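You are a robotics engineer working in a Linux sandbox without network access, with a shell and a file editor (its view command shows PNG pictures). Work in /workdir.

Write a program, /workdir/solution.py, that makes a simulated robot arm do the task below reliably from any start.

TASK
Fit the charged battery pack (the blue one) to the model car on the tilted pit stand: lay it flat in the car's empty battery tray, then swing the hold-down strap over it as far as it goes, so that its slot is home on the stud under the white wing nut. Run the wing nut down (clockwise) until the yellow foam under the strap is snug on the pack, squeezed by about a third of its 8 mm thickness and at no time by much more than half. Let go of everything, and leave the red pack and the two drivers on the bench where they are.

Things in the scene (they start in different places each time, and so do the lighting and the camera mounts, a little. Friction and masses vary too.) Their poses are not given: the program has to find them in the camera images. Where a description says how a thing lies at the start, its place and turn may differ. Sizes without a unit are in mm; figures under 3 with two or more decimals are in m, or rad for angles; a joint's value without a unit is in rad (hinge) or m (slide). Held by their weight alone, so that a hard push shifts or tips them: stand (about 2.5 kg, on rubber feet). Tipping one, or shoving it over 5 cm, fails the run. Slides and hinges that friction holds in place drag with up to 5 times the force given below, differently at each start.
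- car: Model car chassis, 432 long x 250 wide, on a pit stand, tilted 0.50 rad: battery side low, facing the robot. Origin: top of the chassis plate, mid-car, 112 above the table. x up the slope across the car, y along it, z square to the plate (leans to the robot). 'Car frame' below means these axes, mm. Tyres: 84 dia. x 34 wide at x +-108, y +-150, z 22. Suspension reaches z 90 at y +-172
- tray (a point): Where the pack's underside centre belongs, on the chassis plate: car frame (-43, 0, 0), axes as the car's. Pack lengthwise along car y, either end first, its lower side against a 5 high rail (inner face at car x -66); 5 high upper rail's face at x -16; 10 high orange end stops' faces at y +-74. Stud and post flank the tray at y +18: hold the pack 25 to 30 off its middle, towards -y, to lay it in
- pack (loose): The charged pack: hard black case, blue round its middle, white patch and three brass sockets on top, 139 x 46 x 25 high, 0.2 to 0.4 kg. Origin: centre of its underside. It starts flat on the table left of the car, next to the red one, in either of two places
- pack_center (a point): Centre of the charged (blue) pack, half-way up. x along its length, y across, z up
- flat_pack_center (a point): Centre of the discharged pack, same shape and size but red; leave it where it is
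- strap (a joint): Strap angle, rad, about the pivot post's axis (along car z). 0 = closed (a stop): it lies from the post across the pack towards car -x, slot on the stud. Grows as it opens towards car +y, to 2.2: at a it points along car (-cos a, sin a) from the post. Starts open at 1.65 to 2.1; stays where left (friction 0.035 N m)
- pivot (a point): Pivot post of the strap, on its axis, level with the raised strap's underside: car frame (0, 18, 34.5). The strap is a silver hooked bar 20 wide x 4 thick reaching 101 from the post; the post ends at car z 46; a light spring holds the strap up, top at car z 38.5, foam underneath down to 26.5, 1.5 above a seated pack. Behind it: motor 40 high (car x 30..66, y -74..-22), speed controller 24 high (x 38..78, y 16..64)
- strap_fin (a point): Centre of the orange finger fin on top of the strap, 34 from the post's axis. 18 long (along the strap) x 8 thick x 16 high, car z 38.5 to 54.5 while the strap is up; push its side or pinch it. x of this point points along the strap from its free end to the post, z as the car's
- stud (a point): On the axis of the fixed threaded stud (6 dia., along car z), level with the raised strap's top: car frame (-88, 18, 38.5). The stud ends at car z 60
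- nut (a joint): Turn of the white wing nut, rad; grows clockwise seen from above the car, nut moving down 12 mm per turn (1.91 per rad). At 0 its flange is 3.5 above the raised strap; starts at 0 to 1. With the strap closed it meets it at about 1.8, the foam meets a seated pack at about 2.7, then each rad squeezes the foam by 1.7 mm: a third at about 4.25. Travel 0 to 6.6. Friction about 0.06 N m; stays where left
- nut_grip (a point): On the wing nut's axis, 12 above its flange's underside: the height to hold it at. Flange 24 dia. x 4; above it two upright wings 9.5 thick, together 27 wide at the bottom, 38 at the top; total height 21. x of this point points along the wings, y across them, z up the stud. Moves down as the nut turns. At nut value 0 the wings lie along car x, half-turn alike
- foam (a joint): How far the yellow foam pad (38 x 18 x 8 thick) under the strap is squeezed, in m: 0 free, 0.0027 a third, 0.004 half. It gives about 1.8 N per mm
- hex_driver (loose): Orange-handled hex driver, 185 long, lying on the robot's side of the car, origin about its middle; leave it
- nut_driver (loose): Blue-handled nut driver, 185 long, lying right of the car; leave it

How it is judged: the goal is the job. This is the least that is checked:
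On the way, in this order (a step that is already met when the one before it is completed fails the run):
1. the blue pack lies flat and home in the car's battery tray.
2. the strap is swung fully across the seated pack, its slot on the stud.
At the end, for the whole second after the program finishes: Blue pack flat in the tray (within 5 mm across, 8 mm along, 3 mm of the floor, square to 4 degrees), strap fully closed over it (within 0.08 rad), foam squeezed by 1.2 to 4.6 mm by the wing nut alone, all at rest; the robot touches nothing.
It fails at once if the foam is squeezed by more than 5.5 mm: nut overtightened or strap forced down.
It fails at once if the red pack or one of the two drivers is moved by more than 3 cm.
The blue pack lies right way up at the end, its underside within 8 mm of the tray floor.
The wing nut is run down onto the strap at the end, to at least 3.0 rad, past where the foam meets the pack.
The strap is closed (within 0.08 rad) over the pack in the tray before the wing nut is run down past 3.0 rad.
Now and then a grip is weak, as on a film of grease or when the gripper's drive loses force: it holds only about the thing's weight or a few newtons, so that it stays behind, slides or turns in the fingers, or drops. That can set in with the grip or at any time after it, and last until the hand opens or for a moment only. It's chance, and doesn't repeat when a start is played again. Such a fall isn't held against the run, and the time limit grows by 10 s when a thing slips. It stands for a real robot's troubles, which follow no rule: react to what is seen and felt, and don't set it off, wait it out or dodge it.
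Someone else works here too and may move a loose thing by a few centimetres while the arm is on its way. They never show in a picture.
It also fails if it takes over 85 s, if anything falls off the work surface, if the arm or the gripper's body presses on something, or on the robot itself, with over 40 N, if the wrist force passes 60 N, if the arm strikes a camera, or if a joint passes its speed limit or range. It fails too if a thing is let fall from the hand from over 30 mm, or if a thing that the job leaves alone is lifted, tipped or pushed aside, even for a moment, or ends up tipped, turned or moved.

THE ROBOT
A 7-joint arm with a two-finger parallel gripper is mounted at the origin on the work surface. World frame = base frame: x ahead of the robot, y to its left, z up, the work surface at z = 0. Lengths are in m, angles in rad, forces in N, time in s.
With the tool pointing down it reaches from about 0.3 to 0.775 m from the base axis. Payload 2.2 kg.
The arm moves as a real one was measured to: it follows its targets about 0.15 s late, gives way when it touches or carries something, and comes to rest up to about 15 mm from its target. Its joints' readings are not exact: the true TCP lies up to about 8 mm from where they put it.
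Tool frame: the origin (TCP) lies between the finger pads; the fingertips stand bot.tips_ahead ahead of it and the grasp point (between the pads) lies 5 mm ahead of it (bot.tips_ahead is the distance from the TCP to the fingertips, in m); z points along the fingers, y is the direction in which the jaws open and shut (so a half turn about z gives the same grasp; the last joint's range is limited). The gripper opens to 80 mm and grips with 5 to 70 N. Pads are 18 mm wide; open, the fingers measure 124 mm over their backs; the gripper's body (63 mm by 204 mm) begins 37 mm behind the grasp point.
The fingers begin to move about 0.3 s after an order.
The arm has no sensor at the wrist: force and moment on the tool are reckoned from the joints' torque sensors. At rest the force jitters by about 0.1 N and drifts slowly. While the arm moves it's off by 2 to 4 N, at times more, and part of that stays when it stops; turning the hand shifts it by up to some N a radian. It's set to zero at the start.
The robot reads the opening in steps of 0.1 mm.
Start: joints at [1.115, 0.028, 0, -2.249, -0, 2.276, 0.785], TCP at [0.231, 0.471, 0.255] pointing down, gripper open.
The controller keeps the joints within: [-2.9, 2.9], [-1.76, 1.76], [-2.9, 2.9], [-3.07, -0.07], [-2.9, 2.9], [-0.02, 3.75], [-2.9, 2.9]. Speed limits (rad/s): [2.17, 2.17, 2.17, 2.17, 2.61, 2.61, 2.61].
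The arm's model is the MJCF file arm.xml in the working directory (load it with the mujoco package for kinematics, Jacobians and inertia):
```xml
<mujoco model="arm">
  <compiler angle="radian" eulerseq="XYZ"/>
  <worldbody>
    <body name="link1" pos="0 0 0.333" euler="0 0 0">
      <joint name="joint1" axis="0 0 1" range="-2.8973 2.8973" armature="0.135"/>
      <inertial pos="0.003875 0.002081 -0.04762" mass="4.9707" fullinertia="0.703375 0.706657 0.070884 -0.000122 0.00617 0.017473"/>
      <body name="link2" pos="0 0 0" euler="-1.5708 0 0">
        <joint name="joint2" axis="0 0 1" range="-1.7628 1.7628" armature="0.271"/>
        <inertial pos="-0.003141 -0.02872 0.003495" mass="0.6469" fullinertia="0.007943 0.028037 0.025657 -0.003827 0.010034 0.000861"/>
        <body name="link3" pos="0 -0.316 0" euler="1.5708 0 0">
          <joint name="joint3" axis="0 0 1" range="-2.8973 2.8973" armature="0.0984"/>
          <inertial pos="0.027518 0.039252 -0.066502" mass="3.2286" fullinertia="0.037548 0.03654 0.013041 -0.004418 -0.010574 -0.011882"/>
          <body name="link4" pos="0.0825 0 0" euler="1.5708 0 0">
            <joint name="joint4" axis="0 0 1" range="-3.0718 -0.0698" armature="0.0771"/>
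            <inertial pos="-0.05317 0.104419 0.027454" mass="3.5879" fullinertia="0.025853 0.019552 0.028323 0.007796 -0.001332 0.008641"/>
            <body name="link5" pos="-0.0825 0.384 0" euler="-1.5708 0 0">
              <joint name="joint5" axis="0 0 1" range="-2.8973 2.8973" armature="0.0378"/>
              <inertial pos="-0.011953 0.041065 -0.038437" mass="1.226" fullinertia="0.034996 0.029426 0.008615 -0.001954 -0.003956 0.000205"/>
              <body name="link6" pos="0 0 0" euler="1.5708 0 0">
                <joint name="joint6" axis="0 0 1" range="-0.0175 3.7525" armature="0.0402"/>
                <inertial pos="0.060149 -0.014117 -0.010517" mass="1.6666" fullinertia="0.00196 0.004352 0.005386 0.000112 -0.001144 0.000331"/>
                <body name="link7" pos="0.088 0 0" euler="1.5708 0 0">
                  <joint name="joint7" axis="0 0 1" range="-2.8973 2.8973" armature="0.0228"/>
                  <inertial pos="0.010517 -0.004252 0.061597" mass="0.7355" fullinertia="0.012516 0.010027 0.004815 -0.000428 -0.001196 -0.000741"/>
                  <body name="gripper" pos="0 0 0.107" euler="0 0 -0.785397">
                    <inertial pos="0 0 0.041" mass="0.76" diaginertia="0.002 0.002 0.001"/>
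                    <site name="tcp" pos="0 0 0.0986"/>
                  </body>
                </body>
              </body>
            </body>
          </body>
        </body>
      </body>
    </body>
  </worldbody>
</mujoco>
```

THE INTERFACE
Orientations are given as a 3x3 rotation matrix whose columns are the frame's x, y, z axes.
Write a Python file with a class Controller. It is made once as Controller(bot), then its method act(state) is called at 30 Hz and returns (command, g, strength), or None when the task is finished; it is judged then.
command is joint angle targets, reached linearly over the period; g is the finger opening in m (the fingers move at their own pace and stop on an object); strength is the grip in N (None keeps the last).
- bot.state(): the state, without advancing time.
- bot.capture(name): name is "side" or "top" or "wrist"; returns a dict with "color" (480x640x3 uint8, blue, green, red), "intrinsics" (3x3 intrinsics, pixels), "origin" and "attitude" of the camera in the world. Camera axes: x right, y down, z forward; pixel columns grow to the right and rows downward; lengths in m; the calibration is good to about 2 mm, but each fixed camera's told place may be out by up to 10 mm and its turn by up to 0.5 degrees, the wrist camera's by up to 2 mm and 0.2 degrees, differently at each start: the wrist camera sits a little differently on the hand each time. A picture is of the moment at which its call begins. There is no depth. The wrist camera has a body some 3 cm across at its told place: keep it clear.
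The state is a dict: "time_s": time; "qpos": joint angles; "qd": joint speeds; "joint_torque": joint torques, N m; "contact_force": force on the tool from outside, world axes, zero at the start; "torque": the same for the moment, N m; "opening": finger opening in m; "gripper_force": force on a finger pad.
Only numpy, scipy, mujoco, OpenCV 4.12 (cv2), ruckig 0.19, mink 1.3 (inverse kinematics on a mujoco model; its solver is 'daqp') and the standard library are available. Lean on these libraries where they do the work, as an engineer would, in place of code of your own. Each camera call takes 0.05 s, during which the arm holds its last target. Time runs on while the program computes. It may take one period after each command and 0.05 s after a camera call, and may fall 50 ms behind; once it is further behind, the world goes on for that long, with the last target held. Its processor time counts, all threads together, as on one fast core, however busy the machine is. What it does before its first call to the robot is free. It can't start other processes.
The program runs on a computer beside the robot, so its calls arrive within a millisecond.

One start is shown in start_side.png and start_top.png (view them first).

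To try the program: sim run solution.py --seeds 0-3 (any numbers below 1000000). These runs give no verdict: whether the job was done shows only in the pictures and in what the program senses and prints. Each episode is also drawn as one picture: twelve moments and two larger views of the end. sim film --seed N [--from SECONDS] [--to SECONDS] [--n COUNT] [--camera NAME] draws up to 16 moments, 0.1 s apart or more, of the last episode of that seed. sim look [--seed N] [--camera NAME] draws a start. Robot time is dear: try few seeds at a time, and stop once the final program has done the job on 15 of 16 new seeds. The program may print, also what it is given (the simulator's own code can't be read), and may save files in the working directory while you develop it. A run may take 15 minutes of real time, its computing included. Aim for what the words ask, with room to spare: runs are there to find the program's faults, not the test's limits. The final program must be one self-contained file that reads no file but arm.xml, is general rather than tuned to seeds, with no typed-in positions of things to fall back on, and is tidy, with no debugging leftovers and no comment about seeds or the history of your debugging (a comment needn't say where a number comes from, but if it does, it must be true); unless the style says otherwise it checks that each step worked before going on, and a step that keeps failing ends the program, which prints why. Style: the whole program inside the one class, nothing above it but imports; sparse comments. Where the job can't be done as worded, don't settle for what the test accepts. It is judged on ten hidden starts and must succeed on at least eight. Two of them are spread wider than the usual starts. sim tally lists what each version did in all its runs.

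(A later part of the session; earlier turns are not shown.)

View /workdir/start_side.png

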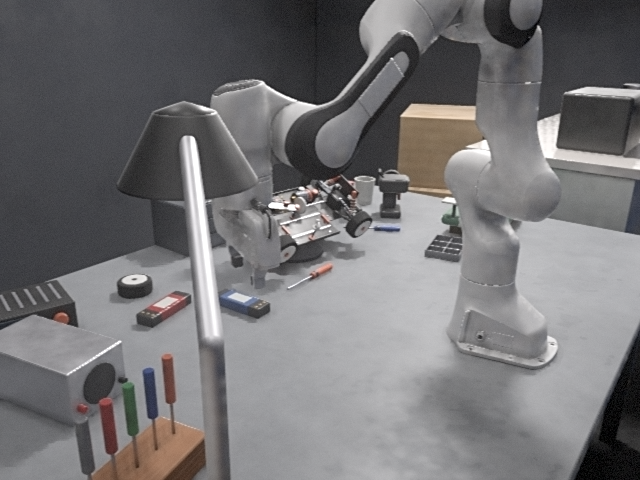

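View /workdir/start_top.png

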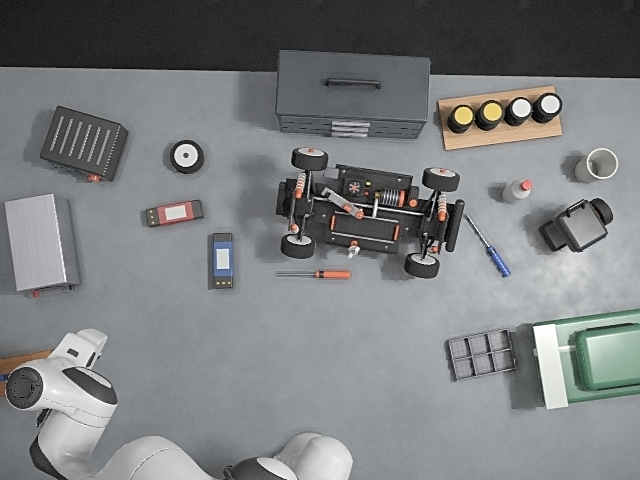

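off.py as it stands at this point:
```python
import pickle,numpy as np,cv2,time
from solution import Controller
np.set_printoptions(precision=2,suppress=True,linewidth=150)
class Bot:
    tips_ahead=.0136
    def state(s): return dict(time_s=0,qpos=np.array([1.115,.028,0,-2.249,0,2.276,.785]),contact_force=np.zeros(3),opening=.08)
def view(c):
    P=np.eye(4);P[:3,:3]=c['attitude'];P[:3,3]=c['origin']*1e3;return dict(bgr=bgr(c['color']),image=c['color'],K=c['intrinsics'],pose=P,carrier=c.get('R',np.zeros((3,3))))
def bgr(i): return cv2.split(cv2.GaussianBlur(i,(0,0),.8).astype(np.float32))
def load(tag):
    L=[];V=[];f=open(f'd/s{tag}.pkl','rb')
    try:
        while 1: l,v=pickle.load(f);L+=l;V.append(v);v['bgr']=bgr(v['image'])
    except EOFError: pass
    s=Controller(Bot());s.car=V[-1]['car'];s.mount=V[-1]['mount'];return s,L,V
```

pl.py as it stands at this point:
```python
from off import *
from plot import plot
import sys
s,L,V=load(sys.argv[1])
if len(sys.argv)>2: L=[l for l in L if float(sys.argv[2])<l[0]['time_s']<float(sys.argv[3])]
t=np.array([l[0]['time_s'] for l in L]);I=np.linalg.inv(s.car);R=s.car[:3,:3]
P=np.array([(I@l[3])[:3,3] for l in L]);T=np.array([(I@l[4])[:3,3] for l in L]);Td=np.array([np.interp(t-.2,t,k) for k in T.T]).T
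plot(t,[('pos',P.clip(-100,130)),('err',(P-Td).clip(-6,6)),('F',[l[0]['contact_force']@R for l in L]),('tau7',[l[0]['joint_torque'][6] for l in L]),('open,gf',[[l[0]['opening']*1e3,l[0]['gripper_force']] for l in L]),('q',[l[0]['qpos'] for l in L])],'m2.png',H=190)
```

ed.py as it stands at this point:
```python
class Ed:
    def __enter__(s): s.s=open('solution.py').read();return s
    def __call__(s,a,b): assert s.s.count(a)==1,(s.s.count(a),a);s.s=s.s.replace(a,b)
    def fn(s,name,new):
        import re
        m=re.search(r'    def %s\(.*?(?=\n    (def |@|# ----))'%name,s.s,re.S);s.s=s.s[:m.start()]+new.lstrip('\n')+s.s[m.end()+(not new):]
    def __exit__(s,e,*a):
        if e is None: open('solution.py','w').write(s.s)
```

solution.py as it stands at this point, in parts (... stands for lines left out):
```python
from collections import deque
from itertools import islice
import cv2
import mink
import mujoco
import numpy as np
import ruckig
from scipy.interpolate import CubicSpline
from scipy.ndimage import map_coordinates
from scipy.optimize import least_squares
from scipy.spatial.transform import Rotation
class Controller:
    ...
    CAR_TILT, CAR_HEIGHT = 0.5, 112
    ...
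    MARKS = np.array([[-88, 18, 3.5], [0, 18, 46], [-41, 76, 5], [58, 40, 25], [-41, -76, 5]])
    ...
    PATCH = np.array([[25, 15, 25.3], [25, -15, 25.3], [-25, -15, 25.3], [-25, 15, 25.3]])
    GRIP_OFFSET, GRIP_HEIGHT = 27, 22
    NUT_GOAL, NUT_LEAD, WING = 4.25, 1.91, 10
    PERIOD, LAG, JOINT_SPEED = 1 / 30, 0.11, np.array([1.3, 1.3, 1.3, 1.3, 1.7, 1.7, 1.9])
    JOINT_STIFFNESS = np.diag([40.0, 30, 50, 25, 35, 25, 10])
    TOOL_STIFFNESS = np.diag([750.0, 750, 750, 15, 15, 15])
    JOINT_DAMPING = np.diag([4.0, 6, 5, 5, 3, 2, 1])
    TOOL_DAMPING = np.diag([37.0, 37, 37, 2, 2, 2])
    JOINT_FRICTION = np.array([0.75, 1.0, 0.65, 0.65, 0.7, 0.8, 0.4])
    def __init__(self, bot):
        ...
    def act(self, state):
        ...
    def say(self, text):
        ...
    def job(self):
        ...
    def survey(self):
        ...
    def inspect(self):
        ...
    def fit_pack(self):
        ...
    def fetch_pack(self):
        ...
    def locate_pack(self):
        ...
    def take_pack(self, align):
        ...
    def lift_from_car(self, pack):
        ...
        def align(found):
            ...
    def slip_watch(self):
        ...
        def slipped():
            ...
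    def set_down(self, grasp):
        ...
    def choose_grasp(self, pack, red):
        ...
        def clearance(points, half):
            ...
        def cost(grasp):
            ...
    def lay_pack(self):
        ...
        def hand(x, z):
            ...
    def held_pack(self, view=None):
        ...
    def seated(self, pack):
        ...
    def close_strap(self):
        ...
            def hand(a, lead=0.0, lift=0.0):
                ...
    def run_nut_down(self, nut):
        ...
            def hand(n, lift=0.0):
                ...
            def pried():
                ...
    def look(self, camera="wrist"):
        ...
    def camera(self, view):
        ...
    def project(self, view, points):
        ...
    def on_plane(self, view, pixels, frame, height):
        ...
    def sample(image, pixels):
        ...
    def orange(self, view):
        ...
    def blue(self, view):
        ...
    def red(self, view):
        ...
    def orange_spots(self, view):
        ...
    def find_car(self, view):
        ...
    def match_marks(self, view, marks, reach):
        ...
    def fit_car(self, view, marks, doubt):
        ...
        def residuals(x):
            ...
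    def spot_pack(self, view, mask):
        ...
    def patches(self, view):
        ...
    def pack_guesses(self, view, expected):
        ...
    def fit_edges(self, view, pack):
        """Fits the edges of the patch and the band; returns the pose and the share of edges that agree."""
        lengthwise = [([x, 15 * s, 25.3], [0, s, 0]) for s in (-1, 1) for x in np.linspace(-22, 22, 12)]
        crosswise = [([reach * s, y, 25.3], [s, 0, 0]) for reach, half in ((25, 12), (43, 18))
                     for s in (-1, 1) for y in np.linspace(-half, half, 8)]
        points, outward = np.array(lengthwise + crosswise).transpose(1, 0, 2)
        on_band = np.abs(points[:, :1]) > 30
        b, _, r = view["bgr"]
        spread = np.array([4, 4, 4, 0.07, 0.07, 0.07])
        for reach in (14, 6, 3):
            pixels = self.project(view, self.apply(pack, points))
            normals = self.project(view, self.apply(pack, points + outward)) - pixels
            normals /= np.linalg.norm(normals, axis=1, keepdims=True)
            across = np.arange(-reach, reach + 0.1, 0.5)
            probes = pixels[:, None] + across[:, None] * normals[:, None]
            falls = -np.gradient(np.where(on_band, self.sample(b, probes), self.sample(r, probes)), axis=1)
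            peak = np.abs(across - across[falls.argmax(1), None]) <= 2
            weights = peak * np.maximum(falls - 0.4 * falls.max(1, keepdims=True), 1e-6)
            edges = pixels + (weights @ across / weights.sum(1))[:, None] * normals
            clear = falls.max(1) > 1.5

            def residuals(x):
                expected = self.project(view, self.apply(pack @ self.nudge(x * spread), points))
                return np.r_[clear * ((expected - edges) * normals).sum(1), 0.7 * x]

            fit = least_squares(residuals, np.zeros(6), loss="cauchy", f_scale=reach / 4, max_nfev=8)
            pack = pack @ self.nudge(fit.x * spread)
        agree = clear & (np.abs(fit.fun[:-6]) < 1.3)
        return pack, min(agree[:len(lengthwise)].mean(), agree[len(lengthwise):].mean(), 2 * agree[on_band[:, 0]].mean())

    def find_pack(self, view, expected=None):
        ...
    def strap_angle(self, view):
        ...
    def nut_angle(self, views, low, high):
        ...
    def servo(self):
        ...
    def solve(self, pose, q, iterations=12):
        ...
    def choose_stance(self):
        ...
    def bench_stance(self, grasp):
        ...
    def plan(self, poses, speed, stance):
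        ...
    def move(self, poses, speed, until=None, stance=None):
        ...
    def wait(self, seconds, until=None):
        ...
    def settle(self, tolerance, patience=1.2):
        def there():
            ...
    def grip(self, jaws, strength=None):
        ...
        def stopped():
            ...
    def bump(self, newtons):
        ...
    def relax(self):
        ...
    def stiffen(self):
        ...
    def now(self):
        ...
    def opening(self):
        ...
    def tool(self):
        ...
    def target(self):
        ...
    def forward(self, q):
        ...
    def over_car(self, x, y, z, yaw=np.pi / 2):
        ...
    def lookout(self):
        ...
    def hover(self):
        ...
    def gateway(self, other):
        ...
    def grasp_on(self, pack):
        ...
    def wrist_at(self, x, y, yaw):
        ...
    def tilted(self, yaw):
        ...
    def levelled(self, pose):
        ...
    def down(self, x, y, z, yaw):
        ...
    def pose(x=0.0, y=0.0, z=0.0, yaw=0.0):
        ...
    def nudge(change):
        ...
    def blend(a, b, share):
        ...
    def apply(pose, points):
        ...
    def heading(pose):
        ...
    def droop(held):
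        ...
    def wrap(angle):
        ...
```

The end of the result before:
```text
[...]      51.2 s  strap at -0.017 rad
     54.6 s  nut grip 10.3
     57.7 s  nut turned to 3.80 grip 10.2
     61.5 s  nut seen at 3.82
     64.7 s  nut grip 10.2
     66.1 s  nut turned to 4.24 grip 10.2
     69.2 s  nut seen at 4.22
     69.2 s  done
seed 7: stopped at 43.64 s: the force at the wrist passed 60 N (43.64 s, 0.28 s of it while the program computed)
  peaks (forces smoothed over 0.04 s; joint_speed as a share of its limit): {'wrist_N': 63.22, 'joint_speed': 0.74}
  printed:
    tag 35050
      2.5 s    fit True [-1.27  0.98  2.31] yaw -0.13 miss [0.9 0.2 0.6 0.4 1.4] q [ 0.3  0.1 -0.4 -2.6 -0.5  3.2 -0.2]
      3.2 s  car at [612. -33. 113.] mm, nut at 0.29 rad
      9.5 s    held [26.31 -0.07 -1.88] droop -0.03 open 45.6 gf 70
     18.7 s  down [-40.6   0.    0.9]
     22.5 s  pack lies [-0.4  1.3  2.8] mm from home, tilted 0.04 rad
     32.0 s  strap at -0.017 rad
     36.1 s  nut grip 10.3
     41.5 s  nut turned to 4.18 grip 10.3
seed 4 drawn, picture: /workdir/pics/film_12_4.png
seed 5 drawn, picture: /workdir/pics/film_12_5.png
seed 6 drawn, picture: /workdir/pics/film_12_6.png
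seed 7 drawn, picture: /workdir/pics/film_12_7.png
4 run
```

```bash
cd /workdir; cat > t5.py <<'E'
from off import *
import re
src=open('solution.py').read().replace("clear = falls.max(1) > 1.5","clear = (falls.max(1) > 1.5)&~on_band[:,0]").replace(", 2 * agree[on_band[:, 0]].mean()","");ns={};exec(src,ns)
for tag in (36674,39214,35050):
    _,L,V=load(tag);s=ns['Controller'](Bot())
    for v in V[4:9]:
        p=s.find_pack(v)
        if p is None: continue
        o=[]
        for ax,c,ch in ((0,43,0),(0,-43,0),(0,25,2),(0,-25,2),(1,15,2),(1,-15,2)):
            x=np.arange(-4,4,.05)+c;P=np.zeros((len(x),21,3));P[...,2]=25.3;P[...,ax]=x[:,None];P[...,1-ax]=np.arange(-10,11)
            g=abs(np.gradient(s.sample(v['bgr'][ch],s.project(v,s.apply(p,P))).mean(1)));g=np.maximum(g-.4*g.max(),0);o.append(g@x/g.sum())
        print(tag,np.array(o),p[:3,2:].T.ravel())
E
python t5.py; python pl.py 35050 34 45; cp m2.png m.png; python pl.py 35658 44 58; sim film --seed 7 --from 40 --to 43.6 --n 12 --camera wrist;  sim film --seed 4 --from 47.5 --to 50 --n 8 --camera wrist
```

View /workdir/pics/film_12_7.png

View /workdir/m2.png

```text
36674 [ 42.03 -41.75  24.98 -24.99  15.01 -15.01] [ -0.02   0.     1.   541.99 192.74   1.16]
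36674 [ 42.09 -41.77  25.   -25.01  15.01 -15.01] [ -0.01   0.     1.   541.49 193.23   0.52]
36674 [ 42.11 -45.19  25.01 -25.01  15.01 -14.98] [ -0.01   0.01   1.   541.04 193.43  -0.02]
36674 [ 42.11 -45.74  25.   -24.99  15.   -14.98] [ -0.     0.01   1.   540.87 193.57  -0.05]
36674 [ 42.17 -45.17  25.   -25.03  15.   -14.98] [ -0.     0.01   1.   540.99 193.47  -0.02]
39214 [ 42.57 -42.09  25.   -24.97  15.01 -15.01] [ -0.01   0.     1.   505.01 407.09   2.34]
39214 [ 42.61 -41.97  25.01 -24.99  15.   -14.98] [ -0.01  -0.     1.   504.33 407.46   2.02]
39214 [ 42.62 -41.46  25.02 -25.    14.98 -14.98] [ -0.01  -0.01   1.   503.91 407.99   2.17]
39214 [ 42.67 -41.42  25.02 -25.    14.99 -15.  ] [ -0.01  -0.01   1.   503.17 407.45   2.11]
39214 [ 42.66 -41.47  25.01 -25.03  14.99 -15.  ] [ -0.01  -0.01   1.   503.73 409.37   5.98]
35050 [ 42.08 -41.96  24.99 -24.98  15.   -15.  ] [ -0.01   0.01   1.   609.52 370.51   2.71]
35050 [ 42.13 -41.73  25.   -25.    15.   -15.01] [ -0.01   0.01   1.   608.91 371.01   2.18]
35050 [ 42.16 -41.46  24.99 -25.    15.01 -15.01] [ -0.01   0.01   1.   608.45 371.58   1.86]
35050 [ 42.14 -41.45  24.99 -25.    15.   -14.99] [ -0.01   0.01   1.   609.37 371.12   1.9 ]
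35050 [ 42.14 -41.47  25.   -25.    15.01 -15.  ] [ -0.02   0.01   1.   613.69 373.28  14.57]
picture: /workdir/pics/part_2_7.png
picture: /workdir/pics/part_3_4.png
Traceback (most recent call last):
  File "/workdir/pl.py", line 8, in <module>
    plot(t,[('pos',P.clip(-100,130)),('err',(P-Td).clip(-6,6)),('F',[l[0]['contact_force']@R for l in L]),('tau7',[l[0]['joint_torque'][6] for l in L]),('open,gf',[[l[0]['opening']*1e3,l[0]['gripper_force']] for l in L]),('q',[l[0]['qpos'] for l in L])],'m2.png',H=190)
    ~~~~^^^^^^^^^^^^^^^^^^^^^^^^^^^^^^^^^^^^^^^^^^^^^^^^^^^^^^^^^^^^^^^^^^^^^^^^^^^^^^^^^^^^^^^^^^^^^^^^^^^^^^^^^^^^^^^^^^^^^^^^^^^^^^^^^^^^^^^^^^^^^^^^^^^^^^^^^^^^^^^^^^^^^^^^^^^^^^^^^^^^^^^^^^^^^^^^^^^^^^^^^^^^^^^^^^^^^^^^^^^^^^^^^^^^^^^^^^^^^^^^^^^^^^^^^^^^^^^^^^^^^
  File "/workdir/plot.py", line 5, in plot
    Y=np.array(Y,float).reshape(len(t),-1);im=np.full((H,W,3),255,np.uint8);lo,hi=np.nanmin(Y),np.nanmax(Y)+1e-9
ValueError: cannot reshape array of size 0 into shape (0,newaxis)
```

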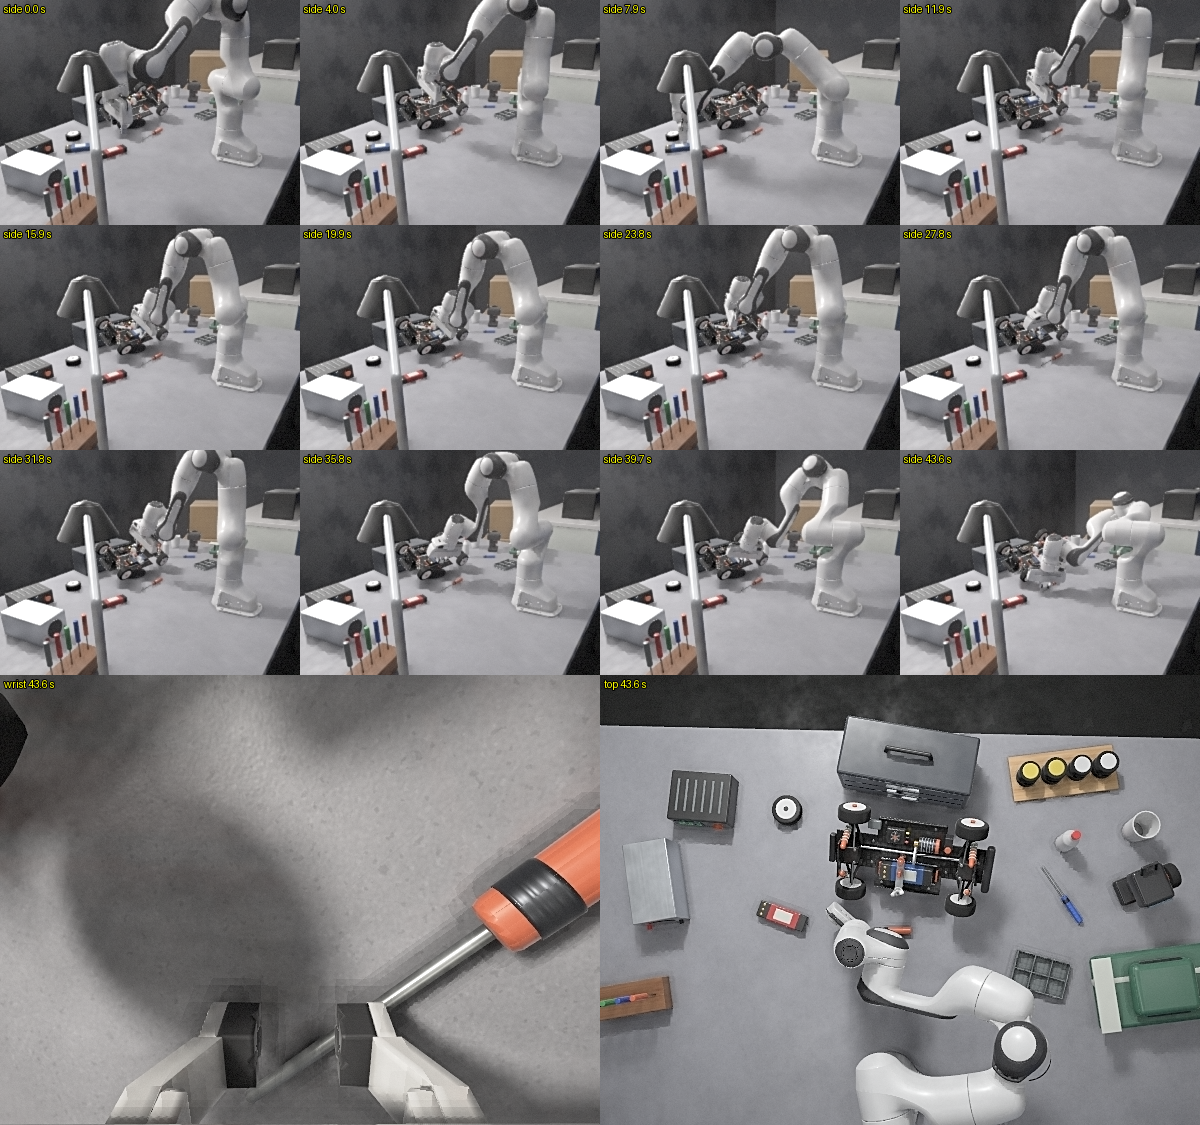

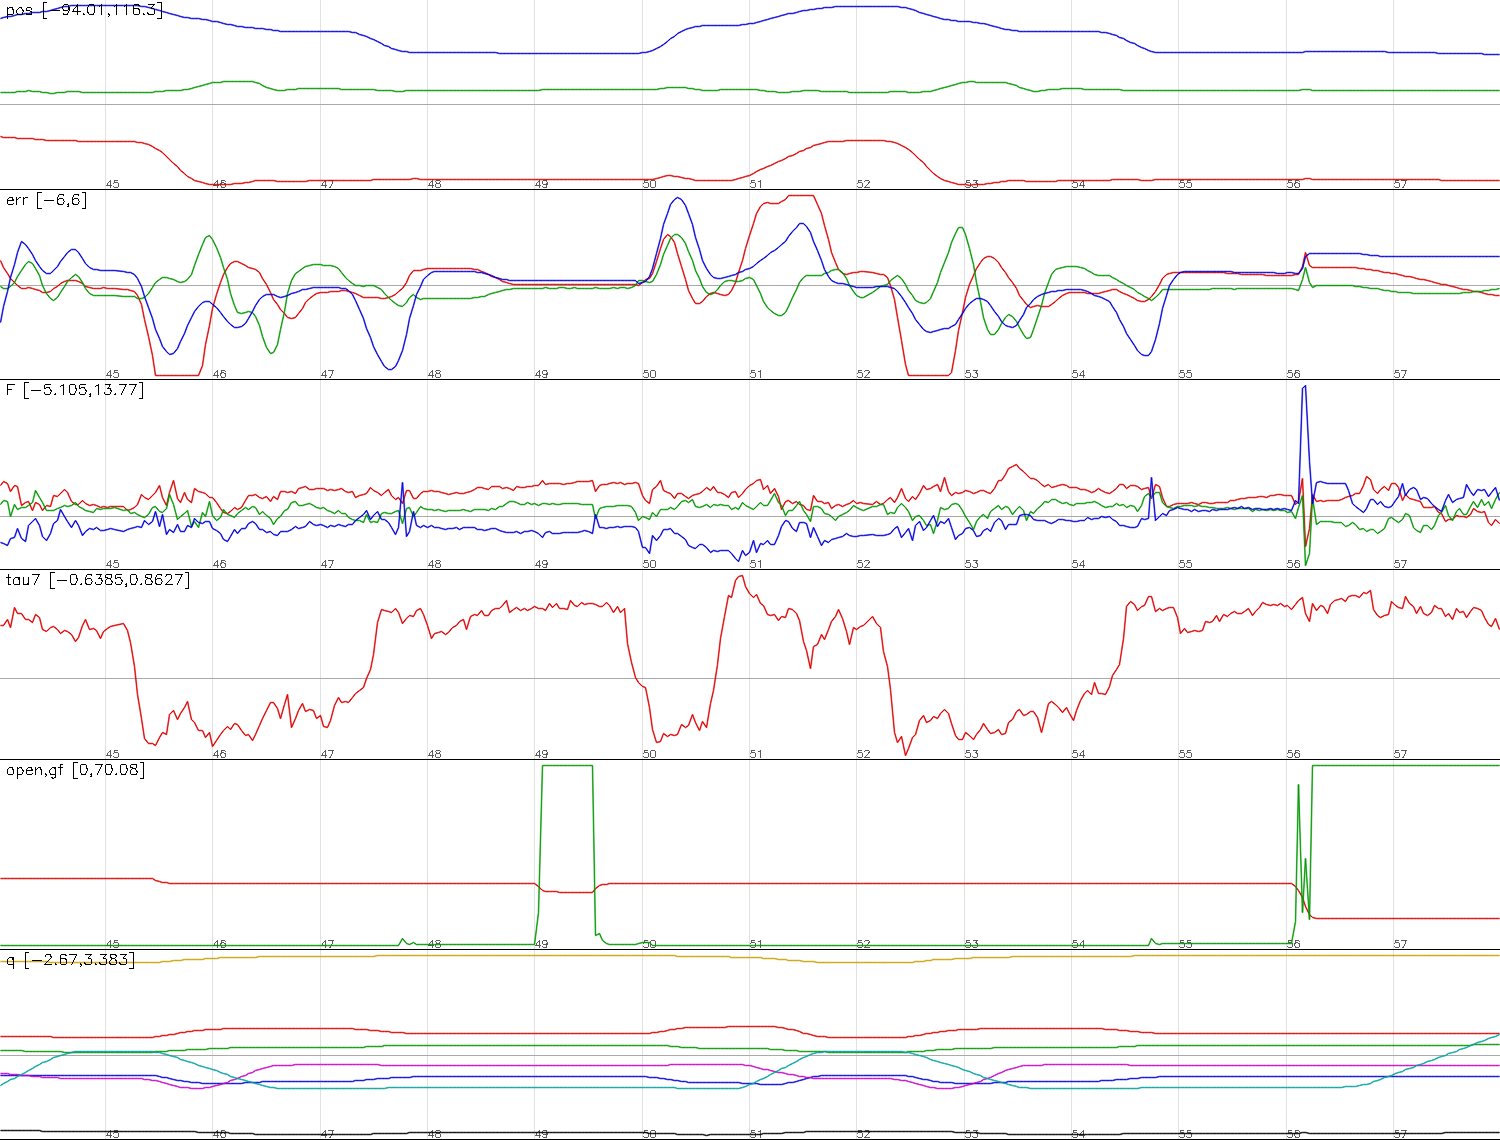

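```bash
cd /workdir; python - <<'E'
from ed import Ed
with Ed() as r:
    r('"site", 1.0, 0.3)','"site", 1.0, [0.3, 0.3, 0])')
    r("        self.bot = bot\n","        self.limits = [mink.ConfigurationLimit(self.model, min_distance_from_limits=0.05)]\n        self.bot = bot\n")
    r.fn('solve','''
    def solve(self, pose, q, iterations=20):
        """Inverse kinematics: six joints place the tool's axis, the last alone turns the hand about it."""
        def twist():
            return self.heading(self.arm.data.site("tcp").xmat.reshape(3, 3).T @ pose[:3, :3])

        self.arm.update(np.r_[q[:6], 0])
        for _ in range(iterations):
            untwisted = pose @ self.pose(yaw=-twist())
            untwisted[:3, 3] /= 1000
            self.reach.set_target(mink.SE3.from_matrix(untwisted))
            step = mink.solve_ik(self.arm, [self.reach, self.posture], 1.0, "daqp", 2e-6, limits=self.limits)
            size = np.abs(step).max()
            self.arm.integrate_inplace(step, min(1.0, 0.3 / (size + 1e-9)))
            if size < 3e-3:
                break
        return np.r_[self.arm.q[:6], twist()]
''')
    r.fn('plan','''
    def trace(self, poses, stance):
        """Joint angles along straight legs through the poses, changing over to `stance` if given."""
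        corners = [self.target, *poses]
        lengths = np.linalg.norm(np.diff(corners, axis=0)[:, :3, 3], axis=1) + 1e-3
        if stance is not None:
            self.posture.set_target(stance)
            goal = self.solve(poses[-1], stance, 40)
        joints, shares = [self.q], np.r_[0, np.cumsum(lengths)] / lengths.sum()
        for i, (start, end) in enumerate(zip(corners, poses)):
            steps = np.linspace(0, 1, 2 + int(lengths[i] / 35))
            leg = [joints[-1]]
            for step in steps[1:]:
                if stance is not None:
                    self.posture.set_target(self.q + np.interp(step, (0, 1), shares[i:i + 2]) * (goal - self.q))
                station = self.blend(start, end, step)
                leg.append(self.solve(station, leg[-1]))
                if np.linalg.norm((self.forward(leg[-1]) - station)[:3, 3]) > 10:
                    raise RuntimeError("a place on the way is out of reach")
            # The hand turns whichever way round keeps the last joint within its range.
            leg = np.array(leg)
            wrist = np.unwrap(leg[:, 6])
            leg[:, 6] = np.clip(wrist + steps * (leg[-1, 6] - wrist[-1]), -self.WRIST_RANGE, self.WRIST_RANGE)
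            joints.extend(leg[1:])
        if stance is not None:
            self.posture.set_target(stance)
        return np.array(joints)

    def spline(self, joints, speed):
        """A path through the joint angles, timed for the tool's speed and the joints' limits."""
        lengths = np.linalg.norm(np.diff([self.forward(q)[:3, 3] for q in joints], axis=0), axis=1)
        spans = np.maximum(lengths / speed, (np.abs(np.diff(joints, axis=0)) / self.JOINT_SPEED).max(1)) + 1e-3
        for _ in range(6):
            path = CubicSpline(np.r_[0, np.cumsum(spans)], joints, bc_type="natural")
            times = path.x[:-1, None] + spans[:, None] * np.linspace(0, 1, 5)
            haste = np.maximum(np.abs(path(times, 1)) / self.JOINT_SPEED, np.sqrt(np.abs(path(times, 2)) / 7))
            spans *= np.maximum(1, haste.max((1, 2))) ** 0.6
        return path
''')
    r("self.plan(poses, speed, stance)","self.spline(self.trace(poses, stance), speed)")
    r("    PERIOD, LAG, JOINT_SPEED = 1 / 30, 0.11, ","    PERIOD, LAG, WRIST_RANGE = 1 / 30, 0.11, 2.8\n    JOINT_SPEED = ")
    r("self.solve(self.over_car(x, y, 58), self.stance)[6]","self.trace([self.over_car(x, y, z) for z in (86, 58)], None)[-1, 6]")
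    r("""[self.over_car(-15, 30, 105, (np.pi / 2 + facing - angle) / 2),
                                  hand(angle, lift=28)]""","[hand(angle, lift=28)]")
    r("(43, 18)","(42, 18)")
    r("""            clear = falls.max(1) > 1.5
""","""            trust = (falls.max(1) > 1.5) * np.where(on_band[:, 0], 0.15, 1)
""");r("np.r_[clear *","np.r_[trust *");r("agree = clear &","agree = (trust > 0) &")
    r("""        self.held = np.linalg.inv(self.tool) @ pack
        return self.held""","""        seen = np.linalg.inv(self.tool) @ pack
        x, y, z = self.apply(seen, [0, 0, 25])
        if abs(y) > 5:
            return None
        # The jaws centre and square the pack, so any sideways offset seen is the camera's own.
        self.mount[1] -= y
        self.held = self.nudge(np.array([x, 0, z, 0, -self.droop(seen), 0])) @ self.down(0, 0, 25, 0)
        return self.held""")
    r("""                    # The jaws centre the pack, so any sideways offset seen is the camera's own.
                    self.mount[1] -= np.clip(self.apply(self.held, [0, 0, 25])[1], -2.5, 2.5)
""","")
    r.fn('run_nut_down','''
    def run_nut_down(self, nut):
        clearance = 2.5
        for _ in range(5):
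            gripped, felt = yield from self.turn_nut(nut, clearance)
            seen = self.nut_angle([(yield from self.inspect())], felt - 1.0, felt + 0.4)
            self.say(f"nut at {felt:.2f} rad by the hand, {seen:.2f} rad in the picture")
            nut = felt if gripped and abs(seen - felt) < 0.3 else seen
            if abs(nut - self.NUT_GOAL) < 0.2:
                return
            if not gripped:
                clearance = 4
        raise RuntimeError("the wing nut does not run down")

    def turn_nut(self, nut, clearance):
        """One stroke towards the goal; returns whether the wings stayed gripped and the hand's nut angle."""
        def hand(n, lift=0.0):
            flange_top = 46 - self.NUT_LEAD * n
            return self.over_car(-88, 18, flange_top + clearance + self.tips + lift, facing - n)

        def gripped():
            return abs(self.opening - self.WING) < 2.5

        reach = self.WRIST_RANGE - 0.06
        wrist = self.wrist_at(-88, 18, -nut)
        facing = np.pi * np.floor((wrist + reach) / np.pi)
        end = min(self.NUT_GOAL, nut + reach - (wrist - facing))
        self.jaws = 19
        yield from self.move([hand(nut, 26)], 250)
        yield from self.settle(1.5)
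        blocked = yield from self.move([hand(nut)], 50, self.bump(12))
        if not blocked:
            yield from self.settle(0.8, 0.4)
            self.relax()
            yield from self.grip(0, 70)
        if gripped():
            jam = self.bump(28)
            turn = [hand(n) for n in np.linspace(nut, end, 9)[1:]]
            yield from self.move(turn, 3, lambda: jam() or not gripped())
            yield from self.wait(0.3)
            middle = (nut + end) / 2
            nut = middle + self.wrap(facing - self.heading(np.linalg.inv(self.car) @ self.tool) - middle)
        kept = gripped()
        yield from self.grip(22)
        self.stiffen()
        return kept, nut
''')
E
cat > t6.py <<'E'
from off import *
rng=np.random.default_rng(1)
for k in range(30):
    x,y,a=(612,-33,-.13) if k==0 else (rng.uniform(520,680),rng.uniform(-260,40),rng.uniform(-.35,.35))
    s=Controller(Bot());s.car=s.pose(x,y,112)@s.tilted(a);s.stance=st=s.choose_stance();g=s.choose_grasp(s.pose(rng.uniform(350,620),rng.uniform(250,420),0,rng.random()*3),None);N=[];dev=[];Q=[]
    def go(P,v=250,k=None):
        A=np.array([s.target]+P)[:,:3,3];line=np.vstack([np.linspace(p,q,300) for p,q in zip(A,A[1:])]);T=[(Q.append(s.q),s.target)[1] for _ in s.move(P,v,stance=k)];N.append(len(T))
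        dev.append(max(np.linalg.norm(line-t[:3,3],axis=1).min() for t in T))
        if abs(T[-1]-P[-1])[:3,:3].max()>.01: print('   rot err',len(N),abs(T[-1]-P[-1])[:3,:3].max())
    go([s.gateway(s.target),s.lookout()],450,st);go([s.gateway(g),s.pose(z=200)@g,s.pose(z=20)@g],450,s.bench_stance(g));go([s.pose(z=190)@g,s.gateway(g),s.hover()],350,st)
    go([s.over_car(-41,-27,22)]);go([s.over_car(-41,-27,92)]);go([s.lookout()])
    f=min((np.pi,0),key=lambda f:abs(s.wrist_at(-20,40,f-1.05)));h=lambda a,l=0:s.car@s.pose(0,18,0,-a)@s.down(-34,0,57+l,f)
    go([h(2.1,28)]);go([h(2.1)]);go([h(b) for b in np.linspace(2.1,0,9)[1:]],40);go([h(0,35)]);go([s.lookout()])
    n=.29 if k==0 else rng.random();w=s.wrist_at(-88,18,-n);f=np.pi*np.floor((w+2.74)/np.pi);e=min(4.25,n+2.74-(w-f));h=lambda n,l=0:s.over_car(-88,18,62-1.91*n+l,f-n)
    go([h(n,26)]);go([h(n)]);go([h(b) for b in np.linspace(n,e,9)[1:]],3);go([h(e,35)]);go([s.lookout()])
    Q=np.array(Q);print(np.r_[x,y,a],st.round(1),round(sum(N)/30,1),'dev',round(max(dev[:3]),1),round(max(dev[3:]),1),'end',round(e,2),'margin',abs(Q[...,None]-s.model.jnt_range).min().round(2),'v',(abs(np.diff(Q,axis=0))*30/s.JOINT_SPEED).max().round(2))
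E
python t6.py
```

```text
   rot err 6 0.06184043194515683
   rot err 7 0.01083352190331266
   rot err 11 0.0184877582702489
   rot err 12 0.04986884173441375
   rot err 16 0.06266232054044309
[612.   -33.    -0.13] [ 0.2  0.3 -0.3 -2.5 -0.3  3.3 -0.6] 23.6 dev 3.6 1.4 end 4.25 margin 0.34 v 1.0
   rot err 16 0.011451506378908509
[ 671.78 -166.45   -0.05] [-0.6  0.5  0.3 -2.3 -0.   3.2 -0.6] 23.6 dev 2.4 0.5 end 4.25 margin 0.3 v 1.0
   rot err 3 0.014070334979302365
   rot err 16 0.02608881362300791
[640.56 -98.56  -0.12] [-0.2  0.3  0.1 -2.4 -0.2  3.3 -0.4] 23.2 dev 2.3 0.6 end 4.25 margin 0.39 v 1.0
   rot err 6 0.04185964895614819
   rot err 7 0.021273004209808266
   rot err 12 0.02696806551815717
   rot err 16 0.04447083779269359
[ 584.5  -198.96   -0.17] [-0.8  0.3  0.5 -2.5  0.4  3.3 -0.9] 25.6 dev 2.7 1.2 end 4.25 margin 0.13 v 1.0
   rot err 1 0.014851848228033798
[673.87 -42.56   0.03] [-0.2  0.4  0.2 -2.3  0.1  3.2 -0.5] 22.3 dev 2.1 0.3 end 4.25 margin 0.41 v 1.0
   rot err 1 0.1835949441467364
   rot err 3 0.06398260453210122
   rot err 5 0.029042387833662725
   rot err 7 0.018549907218050388
   rot err 10 0.01764426022232707
   rot err 11 0.021282054881921225
   rot err 13 0.01803337061565985
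   rot err 15 0.05216835291529576
   rot err 16 0.10071141018998717
[538.54 -72.95   0.19] [-1.1  0.3  0.6 -2.7 -0.8  3.3 -0.7] 28.6 dev 4.8 32.7 end 4.25 margin 0.12 v 1.0
[ 593.49 -241.3     0.1 ] [-1.7  0.8  1.1 -2.2 -1.3  2.8 -0.7] 28.2 dev 32.0 1.3 end 4.25 margin 0.2 v 1.02
   rot err 1 0.18104567507568564
   rot err 16 0.01312766775006341
[ 601.52 -106.73    0.18] [-1.5  0.7  1.1 -2.3 -1.5  2.9 -0.5] 28.3 dev 63.2 1.4 end 4.25 margin 0.23 v 1.03
   rot err 1 0.33973690877240714
   rot err 3 0.2957213515248296
   rot err 4 0.014511270513238667
   rot err 5 0.11926008596110907
   rot err 6 0.023611010869559523
   rot err 12 0.021125202525895004
[550.66 -19.29  -0.22] [ 1.4  0.6 -1.2 -2.5  1.8  2.9 -1.5] 28.6 dev 2.2 75.2 end 4.25 margin 0.3 v 1.06
   rot err 6 0.020330531616903902
   rot err 7 0.01131583390358959
   rot err 12 0.07221682273365898
[ 595.51 -177.79   -0.35] [-0.1  0.3 -0.2 -2.5 -0.4  3.3 -0.6] 24.0 dev 3.0 1.7 end 4.25 margin 0.35 v 1.0
   rot err 1 0.21006164700017987
   rot err 3 0.2195272341985416
   rot err 10 0.01081409711429851
   rot err 11 0.013802202630668642
   rot err 16 0.011265220355045985
[554.43 -68.2    0.21] [-1.6  0.6  1.1 -2.5 -1.6  3.  -0.4] 27.5 dev 103.1 4.1 end 4.16 margin 0.15 v 1.0
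   rot err 1 0.016057450403220375
   rot err 3 0.016046232419005657
   rot err 6 0.09233763475426893
   rot err 7 0.013923777554294303
   rot err 11 0.025866517500541808
   rot err 12 0.04203160854283278
   rot err 13 0.012674668541084066
   rot err 15 0.054394546212693975
   rot err 16 0.012508453649117846
[587.63 -83.15  -0.33] [ 0.5  0.3 -0.7 -2.6 -0.4  3.3 -0.3] 24.2 dev 3.7 3.7 end 4.25 margin 0.13 v 1.0
[ 625.66 -186.33    0.19] [-1.6  0.9  1.1 -2.2 -1.3  2.8 -0.7] 28.0 dev 33.7 1.2 end 4.25 margin 0.26 v 1.01
   rot err 1 0.15612692725189878
   rot err 3 0.2974528271666347
   rot err 6 0.016987755575155722
   rot err 11 0.025751970174831926
   rot err 16 0.043976907539571966
[ 546.32 -147.46   -0.13] [-1.7  0.6  1.2 -2.5 -1.8  2.8  0.1] 28.0 dev 107.4 7.0 end 3.79 margin 0.1 v 1.01
   rot err 1 0.01608907102013732
   rot err 3 0.10101689150497345
   rot err 5 0.01035195199500688
   rot err 6 0.19379830383718444
   rot err 11 0.06296240418290655
   rot err 12 0.07958273855438847
   rot err 13 0.037340919027510466
   rot err 15 0.017468642628097247
[ 562.   -133.64   -0.28] [ 0.1  0.2 -0.5 -2.6 -0.5  3.4 -0.3] 25.1 dev 3.1 7.6 end 4.25 margin 0.16 v 1.0
   rot err 5 0.015260793501043354
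   rot err 6 0.14656922604684305
   rot err 7 0.0650066539886946
   rot err 11 0.13163969124663308
   rot err 12 0.06216861376340871
   rot err 16 0.08826270770156053
[589.     0.2    0.09] [-0.4  0.3  0.4 -2.6  0.2  3.4 -0.6] 26.4 dev 4.8 9.0 end 4.25 margin 0.26 v 1.0
[ 679.38 -187.04   -0.17] [-0.4  0.5  0.2 -2.2  0.   3.2 -0.5] 23.0 dev 2.2 0.3 end 4.25 margin 0.44 v 1.0
   rot err 1 0.21156200209127318
   rot err 3 0.20714844096439233
   rot err 6 0.011225625466660338
   rot err 11 0.02405518068584274
   rot err 12 0.018968145619413068
   rot err 16 0.017941201608198135
[ 540.59 -147.13   -0.06] [-1.7  0.6  1.2 -2.5 -1.8  2.9 -0.2] 26.8 dev 3.0 58.2 end 3.91 margin 0.11 v 1.0
   rot err 6 0.0231631067601637
   rot err 11 0.010345712021025091
   rot err 16 0.030890855849099622
[ 636.24 -150.5    -0.04] [-0.7  0.4  0.4 -2.4 -0.   3.2 -0.6] 23.3 dev 2.2 0.9 end 4.25 margin 0.27 v 1.0
   rot err 1 0.2329370610449844
   rot err 11 0.01005137374382526
   rot err 16 0.015328587207155818
[ 570.26 -166.09    0.05] [-1.6  0.7  1.1 -2.4 -1.5  2.9 -0.4] 29.9 dev 84.8 1.5 end 4.25 margin 0.15 v 1.03
   rot err 1 0.016929449725940238
   rot err 6 0.010284700227634253
   rot err 7 0.05513363125853116
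   rot err 12 0.04351138026298278
   rot err 16 0.03797215801121617
[615.52  15.31   0.13] [-0.3  0.3  0.4 -2.5  0.3  3.3 -0.9] 25.3 dev 3.8 1.0 end 4.25 margin 0.1 v 1.0
   rot err 1 0.18971695697893007
   rot err 3 0.17029709314906308
   rot err 11 0.010521048000599276
[ 541.23 -108.18    0.2 ] [-1.6  0.6  1.1 -2.5 -1.5  3.  -0.4] 27.5 dev 2.9 44.8 end 4.25 margin 0.11 v 1.0
   rot err 1 0.01251203840403492
[ 674.39 -139.51   -0.14] [-0.3  0.4  0.1 -2.3  0.1  3.2 -0.5] 23.1 dev 2.6 0.3 end 4.25 margin 0.41 v 1.0
[ 582.8  -190.43    0.24] [-1.7  0.8  1.1 -2.3 -1.2  2.9 -0.8] 28.5 dev 66.0 1.2 end 4.25 margin 0.16 v 1.04
   rot err 6 0.05009161557139562
   rot err 11 0.04089927383962956
   rot err 16 0.06344654997511319
[ 603.44 -167.31   -0.07] [-0.8  0.3  0.4 -2.5 -0.1  3.3 -0.5] 24.8 dev 4.5 1.9 end 4.25 margin 0.34 v 1.0
   rot err 1 0.05625907442495368
   rot err 6 0.057977943320037
   rot err 7 0.08101605667357159
   rot err 11 0.023901727156728447
   rot err 16 0.047421178167632985
[577.57 -67.55  -0.08] [-0.3  0.2  0.2 -2.6  0.2  3.4 -0.7] 25.2 dev 2.6 8.4 end 4.25 margin 0.27 v 1.0
   rot err 6 0.013896959932252345
[ 675.46 -174.36    0.17] [-0.9  0.5  0.6 -2.2  0.1  3.1 -0.5] 25.6 dev 2.2 0.5 end 2.69 margin 0.15 v 1.0
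   rot err 1 0.3532036045526723
   rot err 3 0.3244179405594469
   rot err 6 0.02152384657508788
   rot err 16 0.019805102200082775
[568.56  39.71  -0.17] [ 1.5  0.7 -1.1 -2.5  1.7  2.9 -1.3] 27.0 dev 8.7 78.6 end 4.25 margin 0.21 v 1.0
   rot err 1 0.32880056336153207
   rot err 3 0.35014313651457557
   rot err 6 0.017403161017785884
   rot err 15 0.09337873830801388
   rot err 16 0.015045682786493875
[578.03 -31.76  -0.33] [ 1.3  0.7 -1.1 -2.4  1.6  2.9 -1.2] 30.8 dev 168.0 1.4 end 2.81 margin 0.1 v 1.01
   rot err 1 0.08086238292779897
   rot err 3 0.5427536687404332
   rot err 6 0.021373613870441288
   rot err 11 0.03755370809953201
   rot err 15 0.01216021952122015
   rot err 16 0.12854170037889504
[555.6  -91.38  -0.08] [-1.6  0.6  1.2 -2.5 -1.8  2.8  0.3] 29.4 dev 83.8 9.7 end 3.69 margin 0.1 v 1.06
```

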